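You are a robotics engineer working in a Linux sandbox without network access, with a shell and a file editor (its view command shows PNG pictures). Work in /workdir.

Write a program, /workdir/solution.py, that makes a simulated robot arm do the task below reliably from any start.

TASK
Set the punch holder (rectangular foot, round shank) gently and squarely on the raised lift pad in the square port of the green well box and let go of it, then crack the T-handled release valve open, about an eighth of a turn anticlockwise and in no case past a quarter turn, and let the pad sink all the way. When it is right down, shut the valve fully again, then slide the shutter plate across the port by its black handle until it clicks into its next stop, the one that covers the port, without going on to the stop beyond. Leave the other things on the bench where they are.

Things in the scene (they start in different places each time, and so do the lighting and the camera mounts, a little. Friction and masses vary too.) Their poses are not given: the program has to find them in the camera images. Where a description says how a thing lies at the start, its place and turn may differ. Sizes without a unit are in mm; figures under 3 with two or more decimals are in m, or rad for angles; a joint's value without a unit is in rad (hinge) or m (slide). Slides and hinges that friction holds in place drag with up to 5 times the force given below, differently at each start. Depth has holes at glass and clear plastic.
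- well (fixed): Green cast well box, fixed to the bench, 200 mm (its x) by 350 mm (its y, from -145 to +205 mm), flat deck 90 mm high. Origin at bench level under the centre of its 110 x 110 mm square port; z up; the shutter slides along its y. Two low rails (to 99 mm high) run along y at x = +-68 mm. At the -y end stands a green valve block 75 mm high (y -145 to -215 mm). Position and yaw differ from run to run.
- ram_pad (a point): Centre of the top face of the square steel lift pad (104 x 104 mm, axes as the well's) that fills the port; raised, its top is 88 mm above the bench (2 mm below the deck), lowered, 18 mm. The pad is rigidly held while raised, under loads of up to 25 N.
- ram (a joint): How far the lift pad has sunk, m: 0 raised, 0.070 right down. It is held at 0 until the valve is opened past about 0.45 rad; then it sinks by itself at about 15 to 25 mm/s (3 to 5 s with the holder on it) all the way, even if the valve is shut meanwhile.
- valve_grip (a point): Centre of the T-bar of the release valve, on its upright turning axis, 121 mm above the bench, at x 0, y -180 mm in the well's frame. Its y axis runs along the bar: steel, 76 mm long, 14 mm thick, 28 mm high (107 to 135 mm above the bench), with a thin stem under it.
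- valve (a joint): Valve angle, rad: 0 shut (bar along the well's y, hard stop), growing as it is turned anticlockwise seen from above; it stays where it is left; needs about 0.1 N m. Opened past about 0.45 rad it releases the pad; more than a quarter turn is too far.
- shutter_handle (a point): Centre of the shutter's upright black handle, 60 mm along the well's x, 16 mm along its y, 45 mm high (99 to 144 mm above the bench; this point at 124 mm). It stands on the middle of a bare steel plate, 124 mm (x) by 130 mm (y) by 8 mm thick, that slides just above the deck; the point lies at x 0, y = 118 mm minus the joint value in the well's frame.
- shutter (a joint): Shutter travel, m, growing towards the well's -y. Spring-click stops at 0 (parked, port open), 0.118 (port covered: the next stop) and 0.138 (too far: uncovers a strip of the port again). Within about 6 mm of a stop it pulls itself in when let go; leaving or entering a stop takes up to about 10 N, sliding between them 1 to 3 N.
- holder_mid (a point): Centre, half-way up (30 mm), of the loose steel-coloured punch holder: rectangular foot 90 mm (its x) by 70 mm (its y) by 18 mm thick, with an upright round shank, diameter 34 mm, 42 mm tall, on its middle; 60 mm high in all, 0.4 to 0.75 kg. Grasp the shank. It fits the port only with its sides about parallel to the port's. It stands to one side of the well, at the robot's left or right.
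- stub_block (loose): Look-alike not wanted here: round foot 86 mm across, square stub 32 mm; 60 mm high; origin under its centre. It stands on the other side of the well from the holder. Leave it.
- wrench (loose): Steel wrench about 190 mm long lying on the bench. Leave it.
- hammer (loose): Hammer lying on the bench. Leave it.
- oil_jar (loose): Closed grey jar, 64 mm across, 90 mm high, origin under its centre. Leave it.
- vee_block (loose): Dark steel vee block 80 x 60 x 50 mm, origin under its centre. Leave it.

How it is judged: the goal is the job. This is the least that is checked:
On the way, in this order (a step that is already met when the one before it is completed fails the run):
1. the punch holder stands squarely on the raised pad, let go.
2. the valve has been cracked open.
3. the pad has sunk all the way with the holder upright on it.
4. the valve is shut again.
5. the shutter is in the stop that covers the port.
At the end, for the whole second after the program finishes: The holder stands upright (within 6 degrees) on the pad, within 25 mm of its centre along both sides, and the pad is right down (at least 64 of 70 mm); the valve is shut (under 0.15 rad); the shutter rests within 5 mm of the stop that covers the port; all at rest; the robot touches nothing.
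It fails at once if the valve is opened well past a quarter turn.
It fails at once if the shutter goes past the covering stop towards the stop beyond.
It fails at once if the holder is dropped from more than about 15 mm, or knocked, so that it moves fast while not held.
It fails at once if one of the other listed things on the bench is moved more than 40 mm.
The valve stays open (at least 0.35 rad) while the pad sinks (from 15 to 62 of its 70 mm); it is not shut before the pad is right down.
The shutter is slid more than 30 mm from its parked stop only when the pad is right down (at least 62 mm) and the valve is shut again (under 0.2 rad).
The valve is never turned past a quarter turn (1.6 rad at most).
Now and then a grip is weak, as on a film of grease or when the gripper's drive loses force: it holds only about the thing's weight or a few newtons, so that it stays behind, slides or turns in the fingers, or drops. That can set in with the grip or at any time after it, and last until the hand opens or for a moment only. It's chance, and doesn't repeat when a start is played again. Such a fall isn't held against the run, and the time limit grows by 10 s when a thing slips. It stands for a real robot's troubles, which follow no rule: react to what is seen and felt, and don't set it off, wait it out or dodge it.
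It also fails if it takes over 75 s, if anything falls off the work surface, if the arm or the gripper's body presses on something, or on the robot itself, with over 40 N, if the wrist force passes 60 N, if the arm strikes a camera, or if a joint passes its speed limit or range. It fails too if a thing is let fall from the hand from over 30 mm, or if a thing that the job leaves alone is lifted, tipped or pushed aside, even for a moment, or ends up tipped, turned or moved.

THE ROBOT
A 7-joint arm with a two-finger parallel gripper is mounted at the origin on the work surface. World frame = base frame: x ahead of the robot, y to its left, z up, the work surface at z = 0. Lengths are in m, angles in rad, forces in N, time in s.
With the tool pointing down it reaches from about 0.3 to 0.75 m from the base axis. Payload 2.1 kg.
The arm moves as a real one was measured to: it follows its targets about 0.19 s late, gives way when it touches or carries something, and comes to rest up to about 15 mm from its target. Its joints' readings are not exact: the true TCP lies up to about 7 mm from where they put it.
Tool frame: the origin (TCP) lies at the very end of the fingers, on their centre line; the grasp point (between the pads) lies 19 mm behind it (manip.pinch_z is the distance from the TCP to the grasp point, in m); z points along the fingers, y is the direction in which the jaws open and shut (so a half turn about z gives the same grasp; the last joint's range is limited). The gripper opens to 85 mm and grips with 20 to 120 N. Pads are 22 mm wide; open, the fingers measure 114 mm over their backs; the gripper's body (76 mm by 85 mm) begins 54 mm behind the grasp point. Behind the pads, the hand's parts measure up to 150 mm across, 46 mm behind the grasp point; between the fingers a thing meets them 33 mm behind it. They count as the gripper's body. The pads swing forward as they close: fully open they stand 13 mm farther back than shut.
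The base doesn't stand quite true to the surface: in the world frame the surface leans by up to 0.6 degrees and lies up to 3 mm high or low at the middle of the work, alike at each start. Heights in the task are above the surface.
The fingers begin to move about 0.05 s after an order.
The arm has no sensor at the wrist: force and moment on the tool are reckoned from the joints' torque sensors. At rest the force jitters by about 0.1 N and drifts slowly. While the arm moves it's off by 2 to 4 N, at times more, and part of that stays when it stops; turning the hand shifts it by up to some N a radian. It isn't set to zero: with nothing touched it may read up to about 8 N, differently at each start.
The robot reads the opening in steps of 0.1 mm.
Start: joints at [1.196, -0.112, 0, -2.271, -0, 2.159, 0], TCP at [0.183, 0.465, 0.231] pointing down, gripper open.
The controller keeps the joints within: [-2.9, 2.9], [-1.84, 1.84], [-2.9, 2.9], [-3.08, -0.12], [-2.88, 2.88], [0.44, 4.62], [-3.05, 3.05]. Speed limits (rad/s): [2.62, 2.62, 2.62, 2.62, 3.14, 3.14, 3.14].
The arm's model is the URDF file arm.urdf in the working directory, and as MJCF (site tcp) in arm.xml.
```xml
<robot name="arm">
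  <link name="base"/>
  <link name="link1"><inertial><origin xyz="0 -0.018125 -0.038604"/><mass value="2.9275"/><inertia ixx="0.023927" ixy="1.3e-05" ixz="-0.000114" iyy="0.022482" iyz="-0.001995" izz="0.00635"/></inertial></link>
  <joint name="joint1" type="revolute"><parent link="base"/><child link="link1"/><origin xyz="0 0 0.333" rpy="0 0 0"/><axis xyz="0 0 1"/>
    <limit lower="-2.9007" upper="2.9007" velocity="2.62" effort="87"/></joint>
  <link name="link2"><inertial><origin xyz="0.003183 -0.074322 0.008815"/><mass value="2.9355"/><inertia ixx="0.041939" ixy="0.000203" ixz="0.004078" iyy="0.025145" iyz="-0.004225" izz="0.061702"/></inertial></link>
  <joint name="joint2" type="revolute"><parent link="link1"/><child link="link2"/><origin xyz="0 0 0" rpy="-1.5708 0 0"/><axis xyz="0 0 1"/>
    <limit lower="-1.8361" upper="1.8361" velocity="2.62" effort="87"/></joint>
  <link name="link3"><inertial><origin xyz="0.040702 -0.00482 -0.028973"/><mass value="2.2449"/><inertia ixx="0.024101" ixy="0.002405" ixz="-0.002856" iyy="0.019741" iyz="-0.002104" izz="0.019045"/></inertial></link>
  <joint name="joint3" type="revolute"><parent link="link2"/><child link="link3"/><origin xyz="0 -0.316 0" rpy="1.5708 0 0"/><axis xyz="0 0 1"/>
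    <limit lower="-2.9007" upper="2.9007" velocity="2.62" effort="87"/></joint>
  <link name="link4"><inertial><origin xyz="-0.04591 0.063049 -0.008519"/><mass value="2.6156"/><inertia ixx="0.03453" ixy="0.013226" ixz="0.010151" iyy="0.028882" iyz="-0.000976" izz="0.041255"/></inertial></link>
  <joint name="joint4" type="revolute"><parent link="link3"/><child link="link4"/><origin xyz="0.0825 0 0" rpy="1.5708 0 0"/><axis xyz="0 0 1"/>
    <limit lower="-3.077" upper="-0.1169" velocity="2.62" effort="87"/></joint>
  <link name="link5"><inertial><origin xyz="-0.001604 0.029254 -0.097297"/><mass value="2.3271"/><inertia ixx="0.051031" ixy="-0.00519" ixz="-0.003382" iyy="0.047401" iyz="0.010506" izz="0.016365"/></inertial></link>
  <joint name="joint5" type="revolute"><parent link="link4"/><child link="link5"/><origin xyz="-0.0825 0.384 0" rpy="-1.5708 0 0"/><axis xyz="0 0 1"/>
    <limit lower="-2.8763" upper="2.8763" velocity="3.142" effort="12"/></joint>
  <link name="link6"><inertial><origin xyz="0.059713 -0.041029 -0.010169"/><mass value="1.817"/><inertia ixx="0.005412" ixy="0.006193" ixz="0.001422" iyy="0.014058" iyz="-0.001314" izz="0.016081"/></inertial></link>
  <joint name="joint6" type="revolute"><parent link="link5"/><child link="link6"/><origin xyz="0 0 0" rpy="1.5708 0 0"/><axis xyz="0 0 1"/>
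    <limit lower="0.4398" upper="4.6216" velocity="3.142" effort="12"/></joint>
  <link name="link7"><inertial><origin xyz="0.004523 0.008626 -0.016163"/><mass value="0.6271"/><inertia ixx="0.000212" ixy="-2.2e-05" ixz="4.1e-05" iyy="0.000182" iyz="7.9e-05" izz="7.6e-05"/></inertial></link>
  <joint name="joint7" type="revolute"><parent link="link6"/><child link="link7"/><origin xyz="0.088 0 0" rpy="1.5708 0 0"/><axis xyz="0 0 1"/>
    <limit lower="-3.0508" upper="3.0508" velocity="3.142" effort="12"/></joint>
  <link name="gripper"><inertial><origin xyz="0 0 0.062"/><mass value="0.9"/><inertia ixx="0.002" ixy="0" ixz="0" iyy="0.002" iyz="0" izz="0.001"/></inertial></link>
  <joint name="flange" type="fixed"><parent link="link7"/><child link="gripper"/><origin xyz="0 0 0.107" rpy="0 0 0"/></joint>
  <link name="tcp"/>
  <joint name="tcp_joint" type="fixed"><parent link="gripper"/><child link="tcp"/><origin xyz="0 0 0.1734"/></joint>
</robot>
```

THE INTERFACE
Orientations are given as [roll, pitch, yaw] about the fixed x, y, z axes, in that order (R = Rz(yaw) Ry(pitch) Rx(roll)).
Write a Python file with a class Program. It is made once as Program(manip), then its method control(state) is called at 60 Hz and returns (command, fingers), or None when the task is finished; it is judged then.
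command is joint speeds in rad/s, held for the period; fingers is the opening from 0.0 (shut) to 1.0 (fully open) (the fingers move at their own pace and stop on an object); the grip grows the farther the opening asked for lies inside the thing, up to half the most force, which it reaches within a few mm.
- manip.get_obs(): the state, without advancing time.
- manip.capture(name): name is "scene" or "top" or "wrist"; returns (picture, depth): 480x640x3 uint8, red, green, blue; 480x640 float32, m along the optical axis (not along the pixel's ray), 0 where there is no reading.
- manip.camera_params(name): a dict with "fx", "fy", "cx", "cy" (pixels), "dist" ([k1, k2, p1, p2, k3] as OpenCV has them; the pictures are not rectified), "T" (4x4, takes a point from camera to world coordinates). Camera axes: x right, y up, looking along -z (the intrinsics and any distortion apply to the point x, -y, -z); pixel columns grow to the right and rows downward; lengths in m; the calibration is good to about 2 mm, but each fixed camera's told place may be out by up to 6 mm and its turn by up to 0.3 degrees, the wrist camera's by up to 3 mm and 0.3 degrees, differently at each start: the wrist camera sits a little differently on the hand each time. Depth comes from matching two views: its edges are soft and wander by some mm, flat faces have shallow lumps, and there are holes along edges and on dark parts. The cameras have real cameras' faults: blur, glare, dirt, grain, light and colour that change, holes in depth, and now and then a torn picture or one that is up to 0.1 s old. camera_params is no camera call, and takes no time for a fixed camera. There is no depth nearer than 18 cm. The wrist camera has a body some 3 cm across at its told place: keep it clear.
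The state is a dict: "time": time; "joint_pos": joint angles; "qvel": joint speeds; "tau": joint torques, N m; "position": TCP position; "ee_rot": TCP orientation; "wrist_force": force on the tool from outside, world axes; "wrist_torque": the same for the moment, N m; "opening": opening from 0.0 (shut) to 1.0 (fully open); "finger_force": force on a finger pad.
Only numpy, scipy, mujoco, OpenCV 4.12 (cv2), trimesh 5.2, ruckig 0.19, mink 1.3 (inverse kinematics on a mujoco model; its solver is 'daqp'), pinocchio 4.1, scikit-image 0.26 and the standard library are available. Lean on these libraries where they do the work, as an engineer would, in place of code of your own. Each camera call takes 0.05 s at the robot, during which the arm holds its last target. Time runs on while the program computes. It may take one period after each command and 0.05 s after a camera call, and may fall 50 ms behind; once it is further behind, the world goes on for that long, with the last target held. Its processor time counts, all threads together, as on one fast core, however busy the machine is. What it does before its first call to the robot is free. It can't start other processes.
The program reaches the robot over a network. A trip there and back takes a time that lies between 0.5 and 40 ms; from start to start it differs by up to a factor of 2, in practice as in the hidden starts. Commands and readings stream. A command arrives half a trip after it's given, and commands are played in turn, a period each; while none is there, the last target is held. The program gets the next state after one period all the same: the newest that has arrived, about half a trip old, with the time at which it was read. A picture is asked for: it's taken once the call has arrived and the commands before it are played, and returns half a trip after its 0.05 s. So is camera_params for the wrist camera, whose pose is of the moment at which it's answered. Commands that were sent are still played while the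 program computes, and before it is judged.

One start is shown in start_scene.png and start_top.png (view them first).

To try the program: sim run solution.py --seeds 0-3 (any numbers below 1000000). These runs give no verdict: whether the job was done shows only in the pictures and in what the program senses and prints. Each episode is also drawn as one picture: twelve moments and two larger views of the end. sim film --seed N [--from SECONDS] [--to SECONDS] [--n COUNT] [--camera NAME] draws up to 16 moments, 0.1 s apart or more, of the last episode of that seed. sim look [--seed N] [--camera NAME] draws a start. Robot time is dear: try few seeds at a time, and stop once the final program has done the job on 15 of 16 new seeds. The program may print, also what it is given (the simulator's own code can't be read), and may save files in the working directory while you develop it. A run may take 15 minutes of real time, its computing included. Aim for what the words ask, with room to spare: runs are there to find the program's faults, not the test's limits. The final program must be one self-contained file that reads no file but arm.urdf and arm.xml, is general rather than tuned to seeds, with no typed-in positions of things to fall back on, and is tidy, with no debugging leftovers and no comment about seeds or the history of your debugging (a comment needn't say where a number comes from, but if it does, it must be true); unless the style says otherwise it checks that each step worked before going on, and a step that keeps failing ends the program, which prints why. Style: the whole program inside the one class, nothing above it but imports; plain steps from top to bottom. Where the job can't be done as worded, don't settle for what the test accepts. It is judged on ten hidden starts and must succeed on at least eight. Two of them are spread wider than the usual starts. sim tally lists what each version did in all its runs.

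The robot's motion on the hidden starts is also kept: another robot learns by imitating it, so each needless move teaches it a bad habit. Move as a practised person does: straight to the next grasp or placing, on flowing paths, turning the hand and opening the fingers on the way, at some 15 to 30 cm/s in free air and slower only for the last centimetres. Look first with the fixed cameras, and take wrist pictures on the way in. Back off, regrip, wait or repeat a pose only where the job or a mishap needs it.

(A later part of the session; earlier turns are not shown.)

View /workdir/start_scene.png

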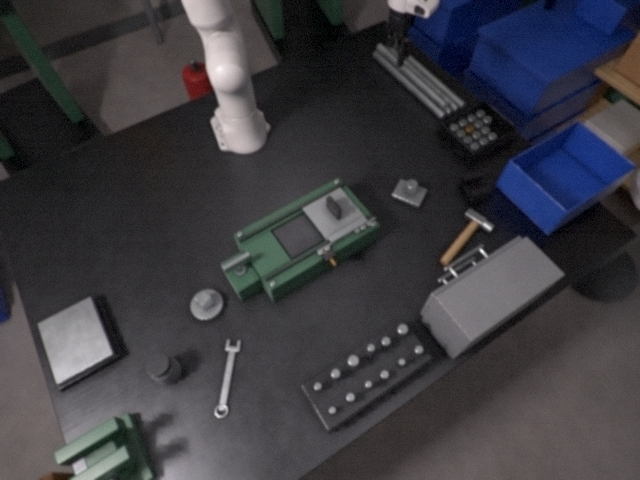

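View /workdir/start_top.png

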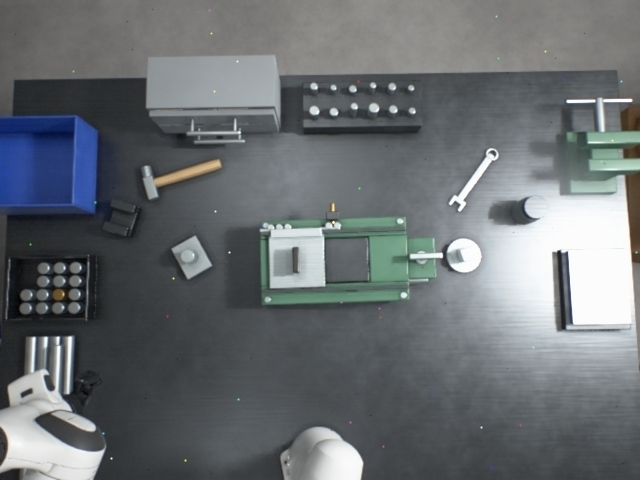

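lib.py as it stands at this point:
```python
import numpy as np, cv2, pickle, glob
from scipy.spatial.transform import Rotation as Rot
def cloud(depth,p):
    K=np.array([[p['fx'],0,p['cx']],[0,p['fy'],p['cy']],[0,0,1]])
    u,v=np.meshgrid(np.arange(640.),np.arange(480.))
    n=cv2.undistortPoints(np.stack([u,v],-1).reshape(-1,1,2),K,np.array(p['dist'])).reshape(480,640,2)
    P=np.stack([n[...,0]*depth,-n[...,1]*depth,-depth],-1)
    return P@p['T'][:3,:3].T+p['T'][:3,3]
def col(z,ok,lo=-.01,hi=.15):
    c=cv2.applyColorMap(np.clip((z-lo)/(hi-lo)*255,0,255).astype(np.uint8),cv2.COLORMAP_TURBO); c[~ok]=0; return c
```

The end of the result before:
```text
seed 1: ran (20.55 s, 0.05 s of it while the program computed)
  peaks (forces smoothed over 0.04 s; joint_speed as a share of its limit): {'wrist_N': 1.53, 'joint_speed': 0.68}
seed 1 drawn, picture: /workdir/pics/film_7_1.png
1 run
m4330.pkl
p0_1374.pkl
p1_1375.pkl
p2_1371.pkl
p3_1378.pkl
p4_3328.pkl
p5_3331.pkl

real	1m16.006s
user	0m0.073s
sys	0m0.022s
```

```bash
cd /workdir; python -c "import matplotlib; print(matplotlib.__version__)"; cat >> lib.py <<'E'
def plot(series,t,W=1700,H=230):
    ims=[]
    for name,Y in series:
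        Y=np.array(Y).reshape(len(t),-1); im=np.full((H,W,3),255,np.uint8); lo,hi=Y.min(),Y.max()+1e-9
        X=((t-t[0])/(t[-1]-t[0])*(W-1))
        for s in range(int(np.ceil(t[0])),int(t[-1])+1):
            x=int((s-t[0])/(t[-1]-t[0])*(W-1)); cv2.line(im,(x,0),(x,H),(225,)*3); cv2.putText(im,str(s),(x+2,H-3),0,.35,(0,0,0))
        y0=int((hi)/(hi-lo)*(H-10)+5); cv2.line(im,(0,y0),(W,y0),(150,)*3)
        for k in range(Y.shape[1]):
            cv2.polylines(im,[np.c_[X,(hi-Y[:,k])/(hi-lo)*(H-10)+5].astype(np.int32)],False,[(0,0,255),(0,160,0),(255,0,0),(0,160,200),(200,0,200),(200,200,0),(0,0,0)][k],1,cv2.LINE_AA)
        cv2.putText(im,f'{name} [{lo:.4g},{hi:.4g}]',(5,14),0,.5,(0,0,0)); im[-1]=0; ims.append(im)
    return np.vstack(ims)
E
python -c "
from lib import *
log,pics=pickle.load(open('data/m4330.pkl','rb'))
t=np.array([l[0]['time'] for l in log]);g=lambda k:np.array([l[0][k] for l in log])
qc=np.array([l[1] for l in log]);p=np.array([l[2] for l in log])
I=lambda A,d:np.array([np.interp(t-d,t,a) for a in A.T]).T
cv2.imwrite('m.png',plot([('pos',g('position')),('err',1e3*(g('position')-I(p,.2)[:,:3])),('qerr',g('joint_pos')-I(qc,.2)),('qvel',g('qvel')),('F',g('wrist_force')),('M',g('wrist_torque'))],t))
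print(np.unique(np.round(np.diff(t),4),return_counts=True))
ims=[]
for c,t0,t1,im,pp,n in pics:
    print(c,t0,t1,t[min(n+1,len(t)-1)])
    ims.append(np.hstack([im[0][...,::-1],col(cloud(im[1],pp)[...,2],im[1]>0)]))
cv2.imwrite('m2.png',np.vstack([np.hstack([ims[i],ims[j]]) for i,j in [(1,5),(8,9),(10,15),(13,14)]]))
"
```

View /workdir/m.png

View /workdir/m2.png

```text
(array([0.0166, 0.0167, 0.075 , 0.0833, 0.0834, 0.1333, 0.1917]), array([360, 719,   2,   5,   3,   1,   1]))
top 0.0 0.0583 0.075
wrist 2.7583 2.8167 2.8417
wrist 3.075 3.1333 3.1583
wrist 3.3083 3.3667 3.3917
wrist 3.5417 3.6083 3.625
wrist 4.525 4.5917 4.6083
wrist 6.3583 6.4167 6.4333
wrist 6.75 6.8083 6.8333
wrist 7.15 7.2083 7.2333
wrist 8.7833 8.8417 8.8667
wrist 14.45 14.5083 14.6417
top 14.45 14.575 14.6417
scene 14.45 14.625 14.6417
top 16.225 16.2917 16.3583
scene 16.225 16.3417 16.3583
wrist 19.1417 19.2 19.125
Traceback (most recent call last):
  File "<string>", line 1, in <module>
    import matplotlib; print(matplotlib.__version__)
    ^^^^^^^^^^^^^^^^^
ModuleNotFoundError: No module named 'matplotlib'
```

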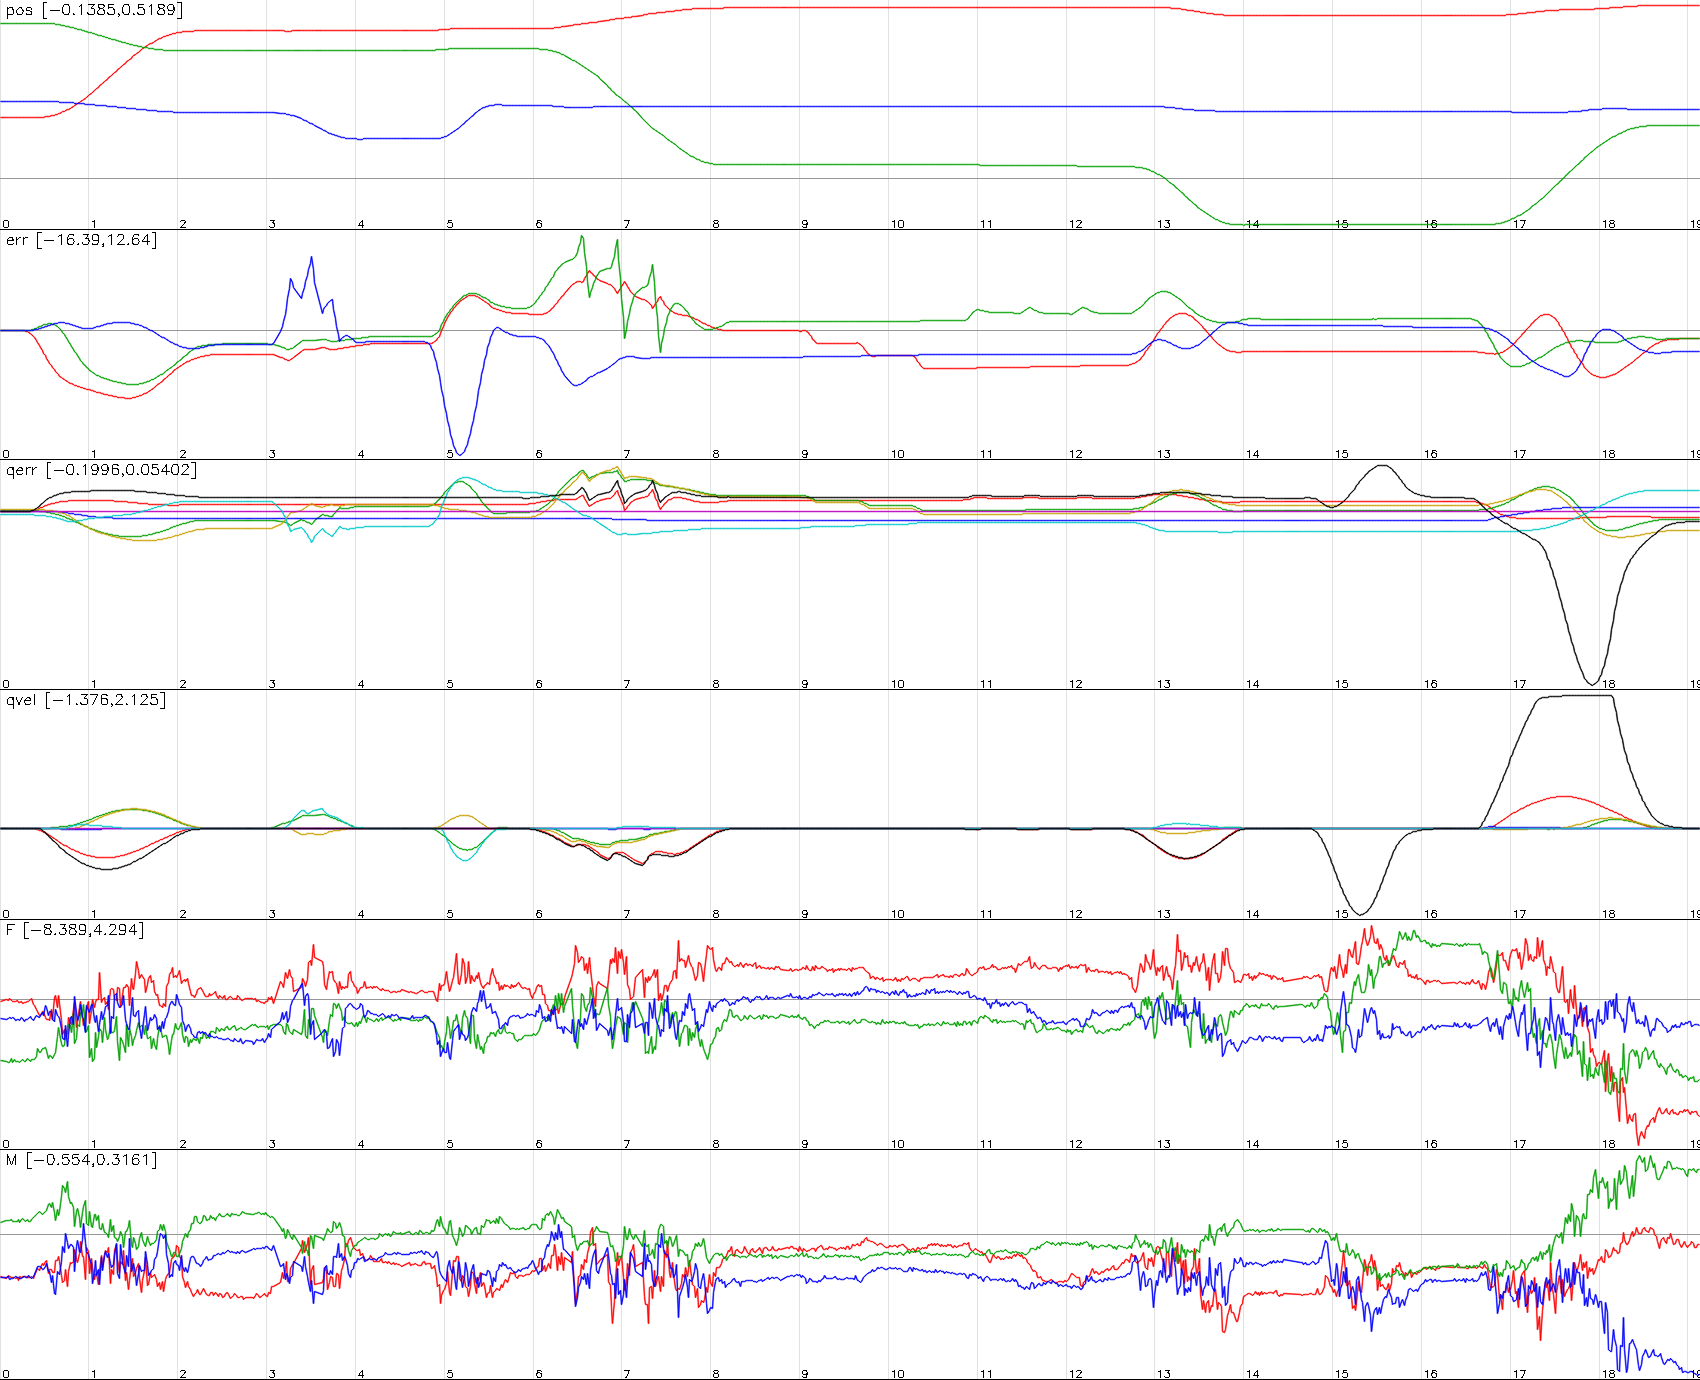

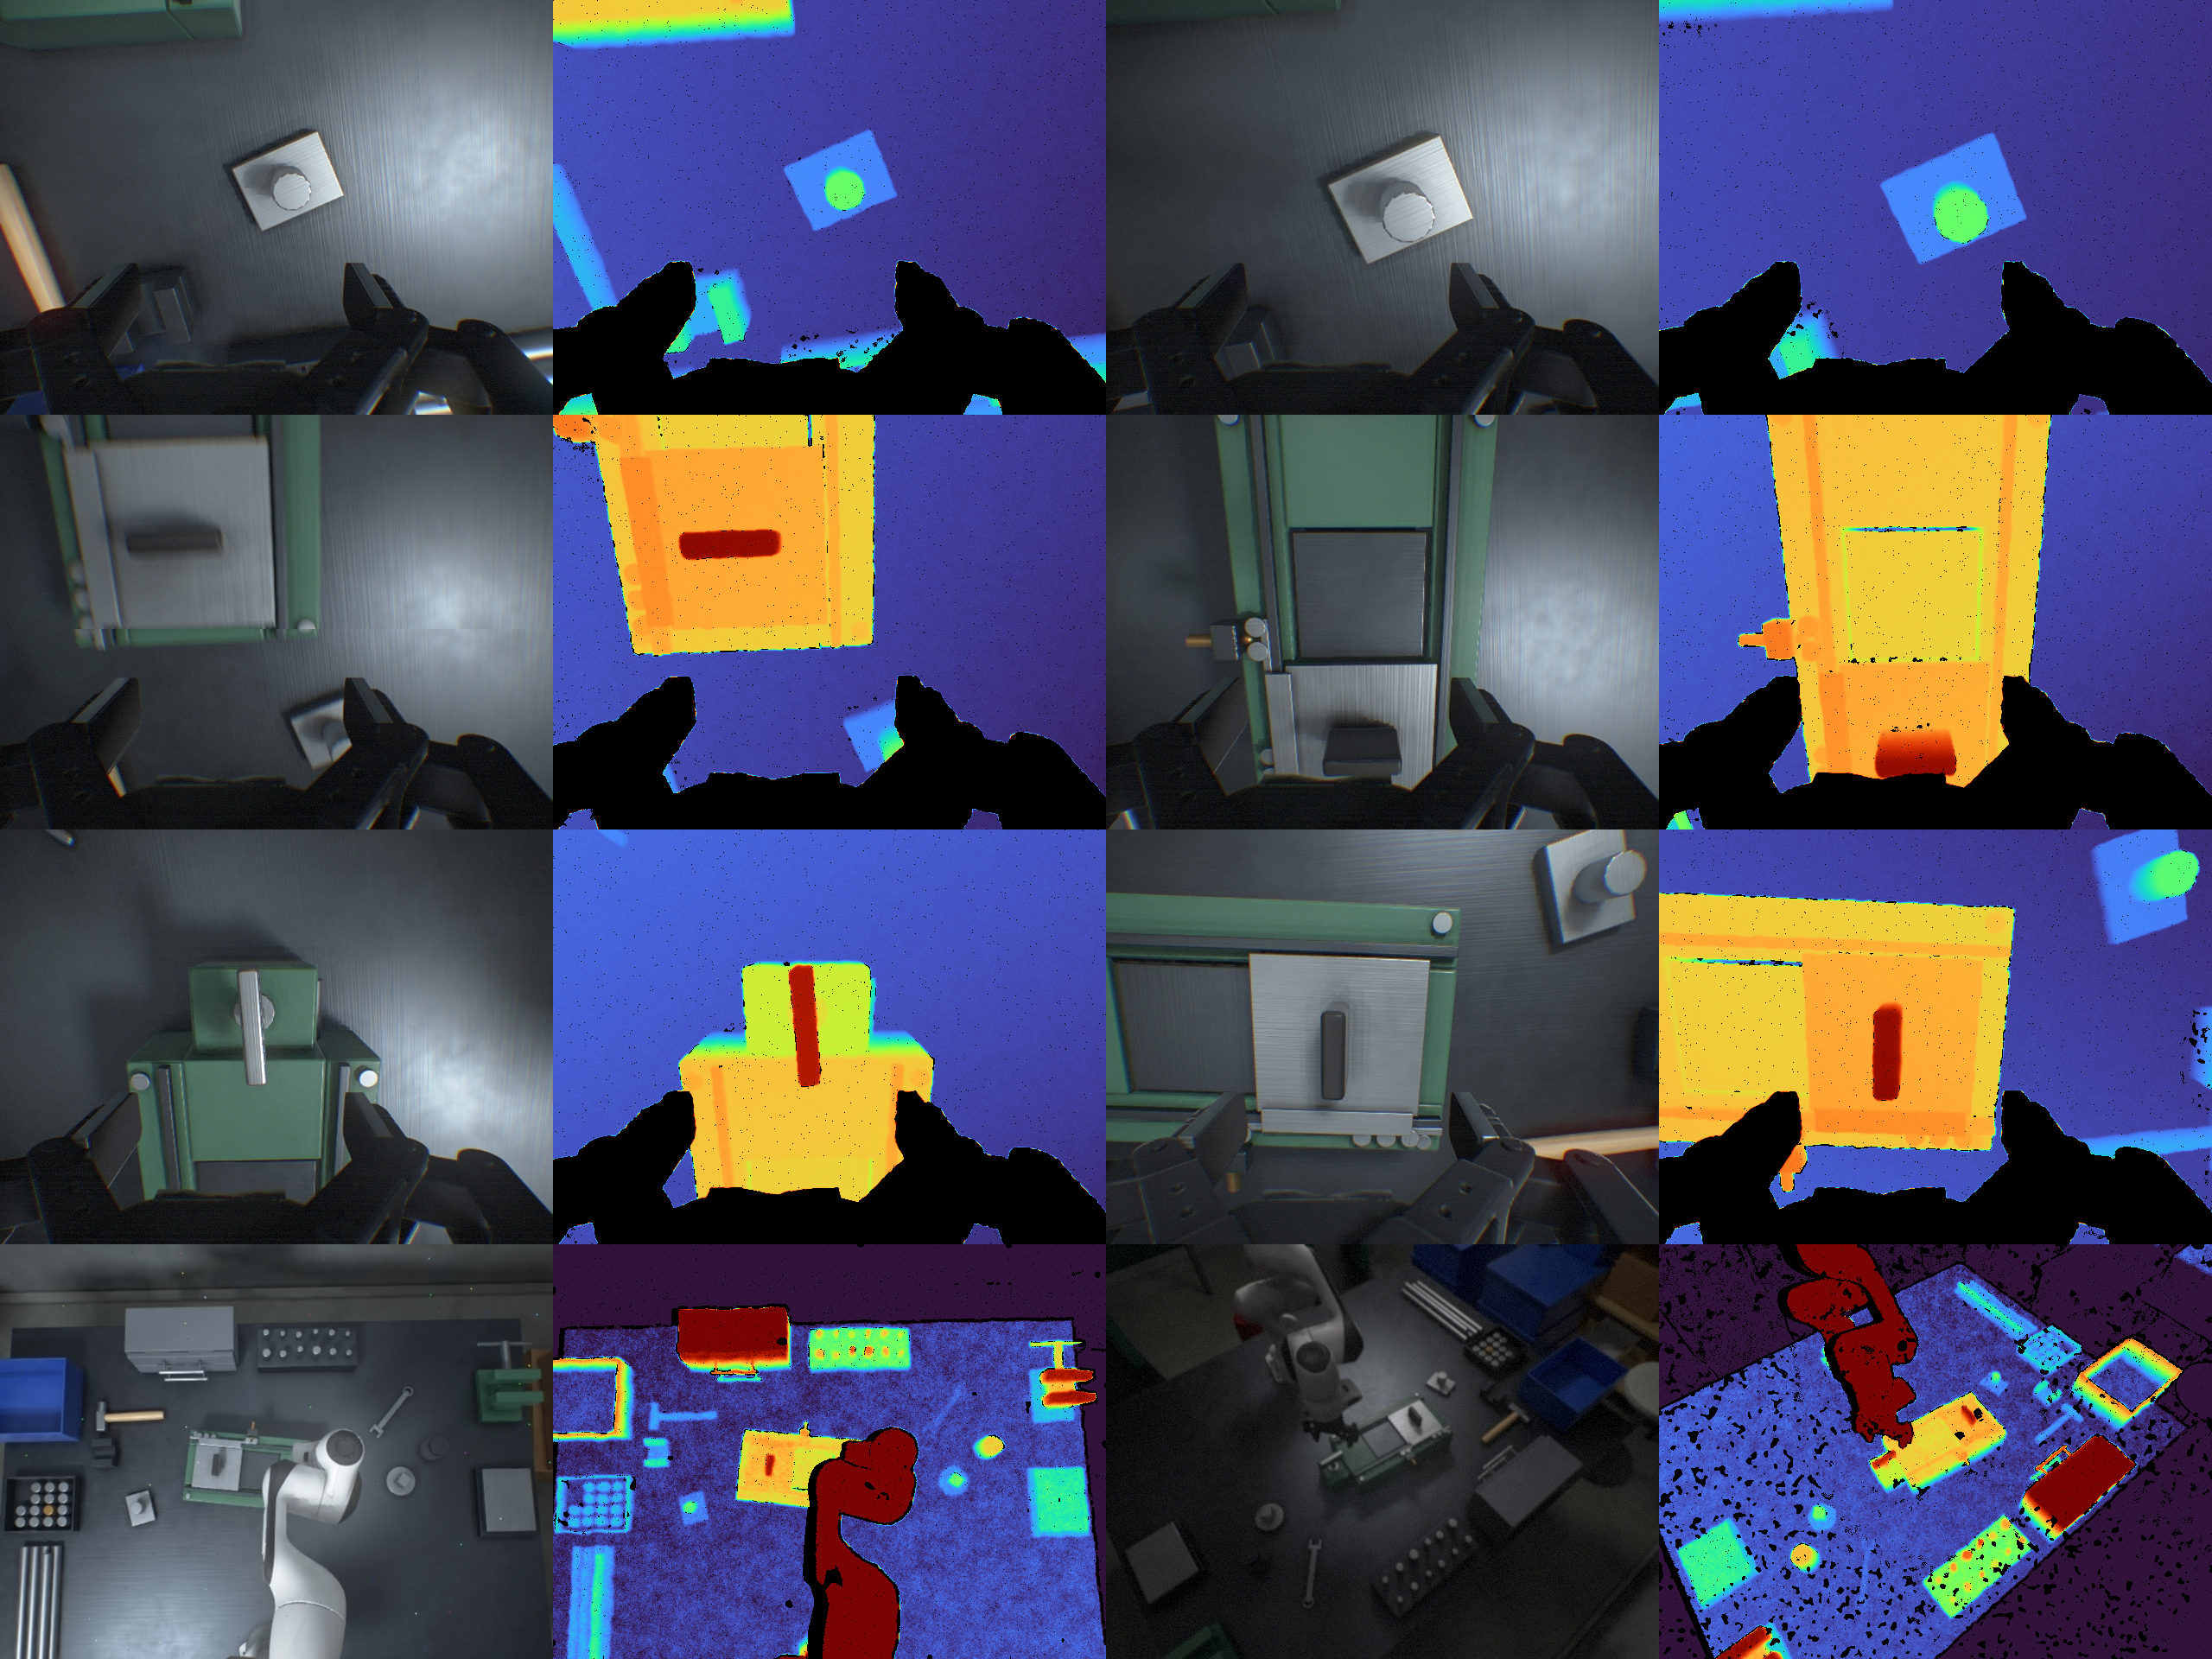

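```bash
cd /workdir; cat > id.py <<'E'
from lib import *
log,pics=pickle.load(open('data/m4330.pkl','rb'))
t=np.array([l[0]['time'] for l in log]);g=lambda k:np.array([l[0][k] for l in log])
qc=np.array([l[1] for l in log]);q=g('joint_pos');v=g('qvel')
S=[]
for j in range(7):
    best=None
    for d in np.arange(0,.12,.008):
        e=np.interp(t-d,t,qc[:,j])-q[:,j]
        m=(abs(v[:,j])>.02)&(abs(v[:,j])<1.8)&~((t>3)&(t<4))&~((t>6.2)&(t<7.6))
        if m.sum()<10: continue
        acc=np.gradient(cv2.GaussianBlur(v[:,j:j+1],(1,9),2)[:,0],t)
        A=np.c_[v[:,j],np.sign(v[:,j]),np.ones(len(t)),acc][m]
        x=np.linalg.lstsq(A,e[m],rcond=None)[0]; r=(A@x-e[m]).std()
        if best is None or r<best[0]: best=(r,d,x)
        if abs(d-.032)<1e-6: print('   ',j,r,x.round(4))
    print(j,best)
    S.append((f'e{j}',np.c_[np.interp(t-.032,t,qc[:,j])-q[:,j]-.16*v[:,j],np.clip(v[:,j],-.1,.1)*.1].clip(-.04,.04)))
cv2.imwrite('m.png',plot(S,t))
# orthographic map
H=[]
for i in (8,9,10,15):
    c,t0,t1,im,pp,n=pics[i]; P=cloud(im[1],pp); ok=im[1]>0; P=P[ok]
    G=np.full((500,640),-.01); u=((.36-P[:,1])*1e3).astype(int); w=((.76-P[:,0])*1e3).astype(int); k=(u>=0)&(u<640)&(w>=0)&(w<500)
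    np.maximum.at(G,(w[k],u[k]),P[k,2]); H.append(cv2.resize(col(G,G>-.01,.06,.15)[100:400],None,fx=1.5,fy=1.5))
cv2.imwrite('m2.png',np.vstack([np.hstack(H[:2]),np.hstack(H[2:])]))
D=pics[10][3][1]; print((D[215,250:320]*1e3).round(1)); print((pics[1][3][1][190,255:310]*1e3).round(1))
D=pics[9][3][1]; print((D[100,120:160]*1e3).round(1));print((D[100,425:465]*1e3).round(1))
E
python id.py
```

View /workdir/m.png

View /workdir/m2.png

```text
    0 0.002216592350466906 [ 0.1596  0.0117 -0.0029  0.0166]
0 (np.float64(0.0020988256955318304), np.float64(0.08), array([ 0.11993746,  0.00959109, -0.00311507,  0.00988304]))
    1 0.005059612705804104 [0.1799 0.014  0.0024 0.0266]
1 (np.float64(0.0029852182566885966), np.float64(0.112), array([0.13663117, 0.00989741, 0.00158446, 0.01504692]))
2 None
    3 0.009281136062596626 [ 0.2118  0.0156 -0.0014  0.0128]
3 (np.float64(0.009039116238673109), np.float64(0.08), array([ 0.17811607,  0.01428886, -0.00226707,  0.00462863]))
4 None
    5 0.00755630075926462 [ 0.1471  0.0251 -0.0089  0.0149]
5 (np.float64(0.006585387131287525), np.float64(0.112), array([ 0.11096709,  0.01999224, -0.00516136,  0.00557093]))
    6 0.004102641365881439 [0.1813 0.0174 0.0007 0.0116]
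6 (np.float64(0.003632908916917111), np.float64(0.088), array([ 0.13002662,  0.01398012, -0.00119548,  0.00322482]))
[265.7 265.4 267.1 265.6 265.3 265.7 266.1 266.1 265.1 266.1 266.2 265.8
 266.  266.4 265.4 266.1 266.2 266.8 264.6 265.5 265.4 264.9 260.5 260.3
 260.2 260.5 260.  249.6 226.7 210.5 206.6 205.4 206.1 204.9 204.5 205.9
 205.3 204.6 205.7 205.5 205.9 205.4 205.8 206.  206.2 205.3 205.4 206.
 206.3 206.5 206.7 206.6 209.6 216.5 230.9 242.8 255.5 259.7 260.  259.7
 260.5 260.6 261.  261.6 260.9 261.2 261.7 264.5 265.8 266. ]
[338.3 338.  338.4 339.  339.2 339.6 338.9 340.2 338.6 338.6 339.  339.6
 339.9 339.1 340.1 337.9 337.6 335.7 332.7 329.8 328.  325.4 323.9 323.3
 322.2 321.2 321.1 322.6 323.3 322.4 321.9 321.1 322.1 320.5 323.2 321.9
 319.9 321.1 322.3 321.5 321.4 322.  320.4 321.  322.2 321.5 321.6 321.4
 321.8 322.  321.  320.4 322.5 322.1 321.1]
[327.9 329.1 328.5 330.7 330.  327.9 330.6 328.6 328.3 328.9 328.8 329.5
 330.4 329.6 328.2 321.  295.5 262.3 249.  246.8 246.6 247.2 246.  245.5
 245.7 244.7 245.6 245.2 247.1 246.1 247.1 246.3 246.1 245.  246.4 247.
 245.8 245.6 247.2 245.6]
[251.9 252.1 251.1 252.3 252.1 251.7 253.7 251.  252.4 252.9 251.4 252.2
 252.3 252.  252.5 251.5 251.8 251.  252.7 260.7   0.    0.  334.7 337.2
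 338.8 337.7 338.3 338.7 337.8 339.  338.  338.4 339.  338.4 338.6 337.6
 338.5 338.8 339.5 337.1]
```

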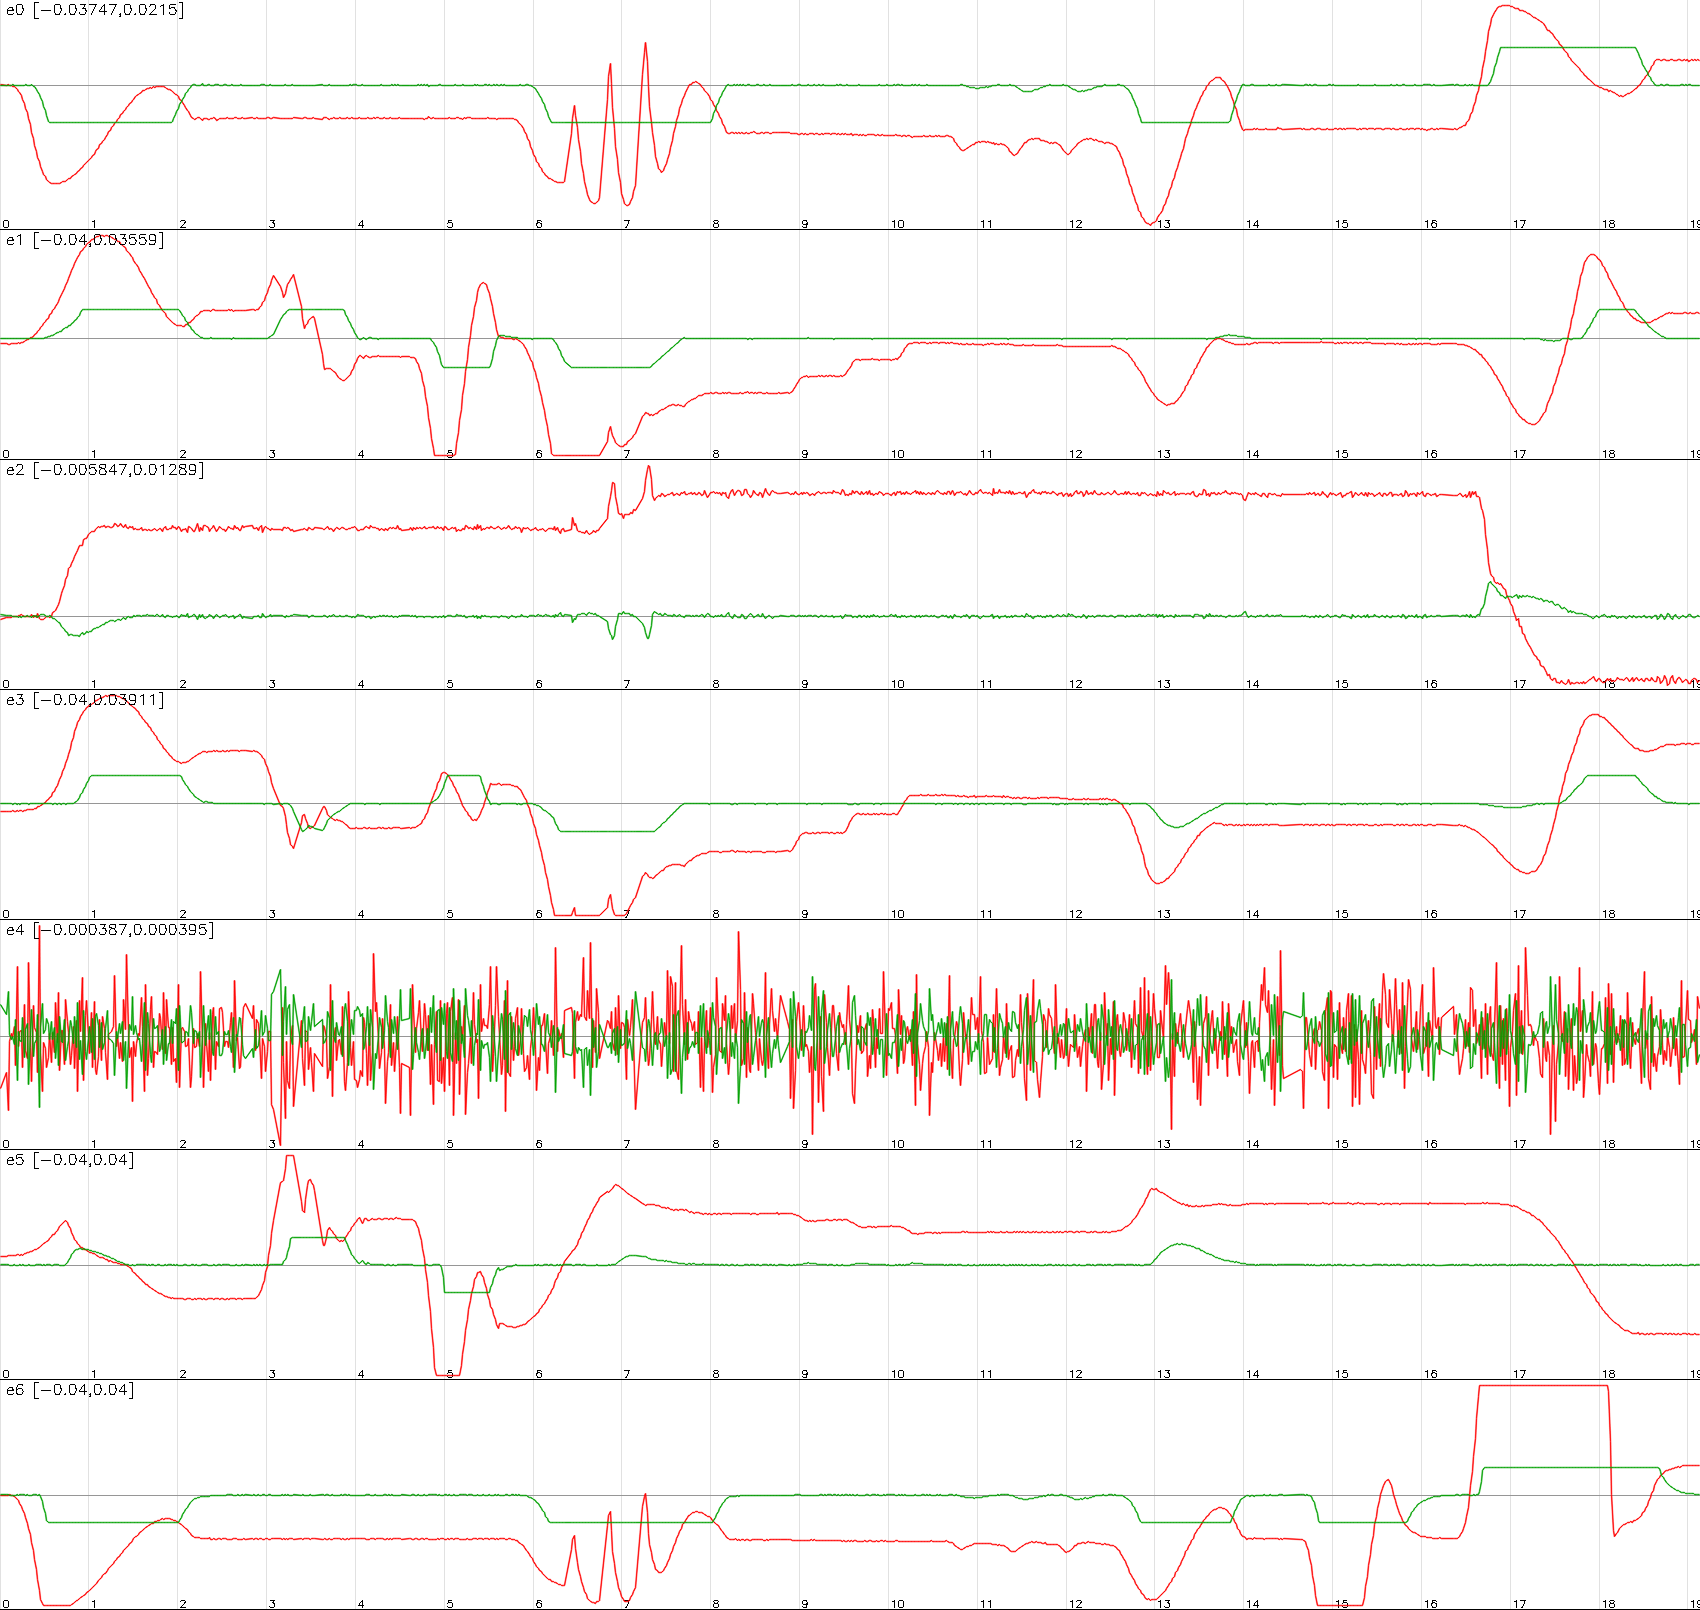

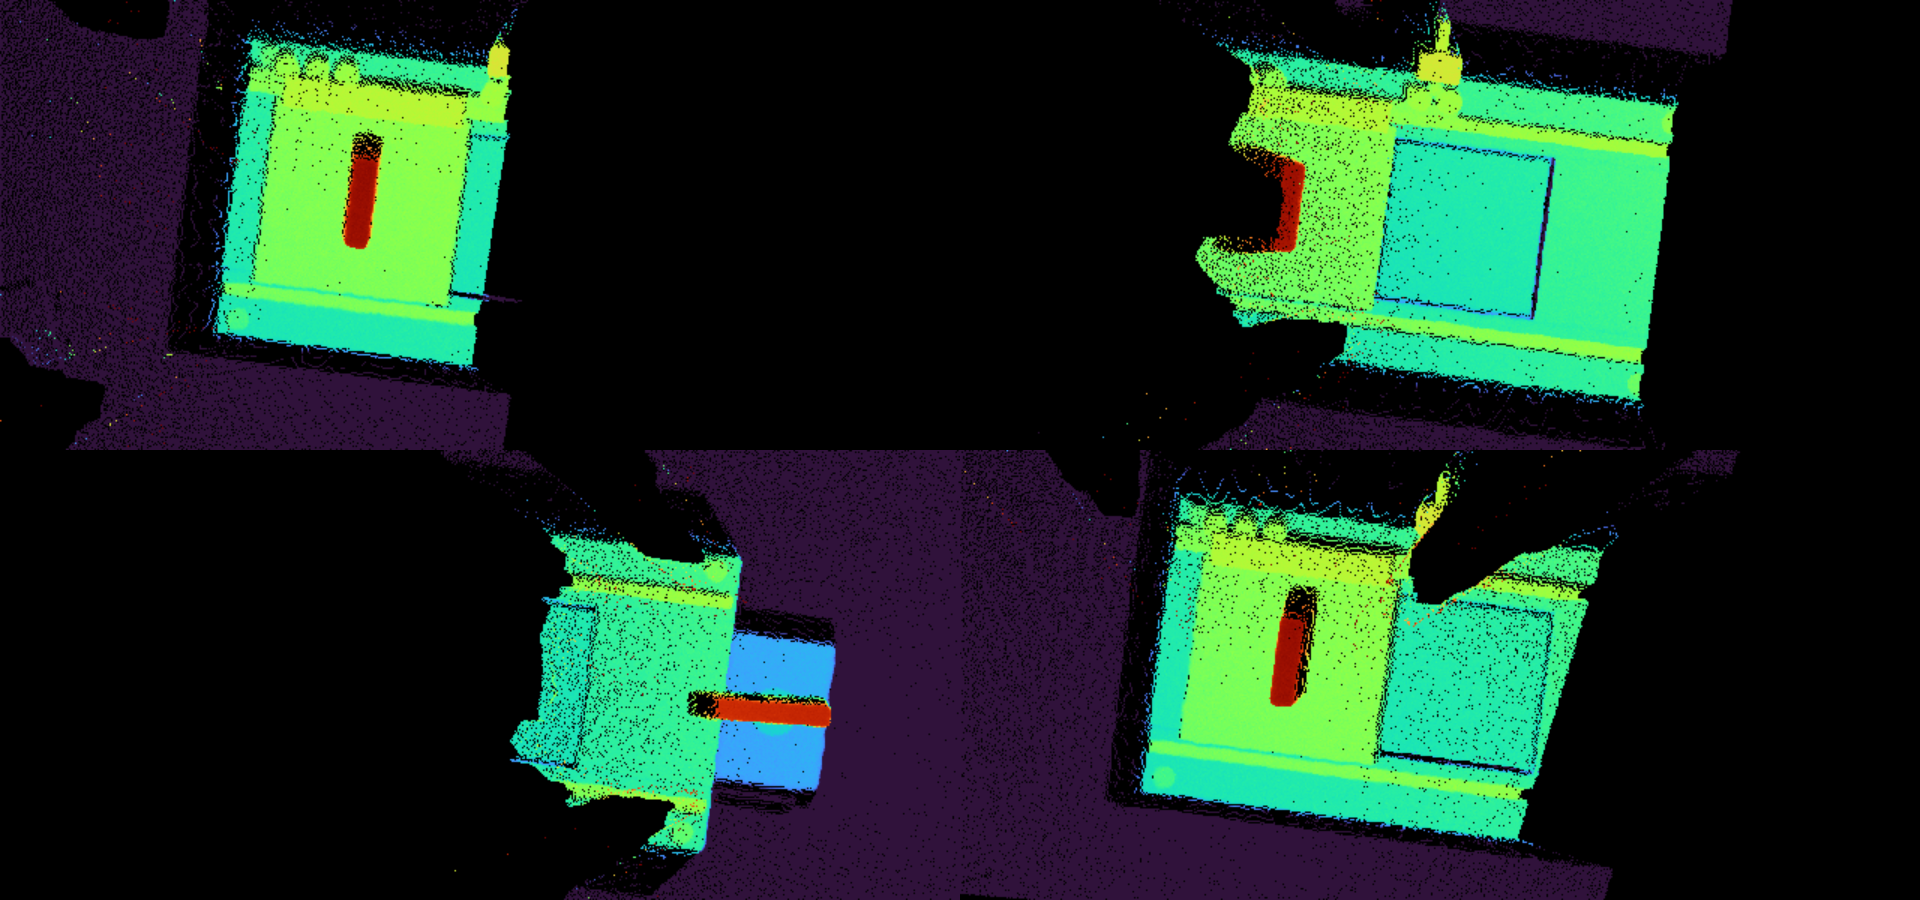

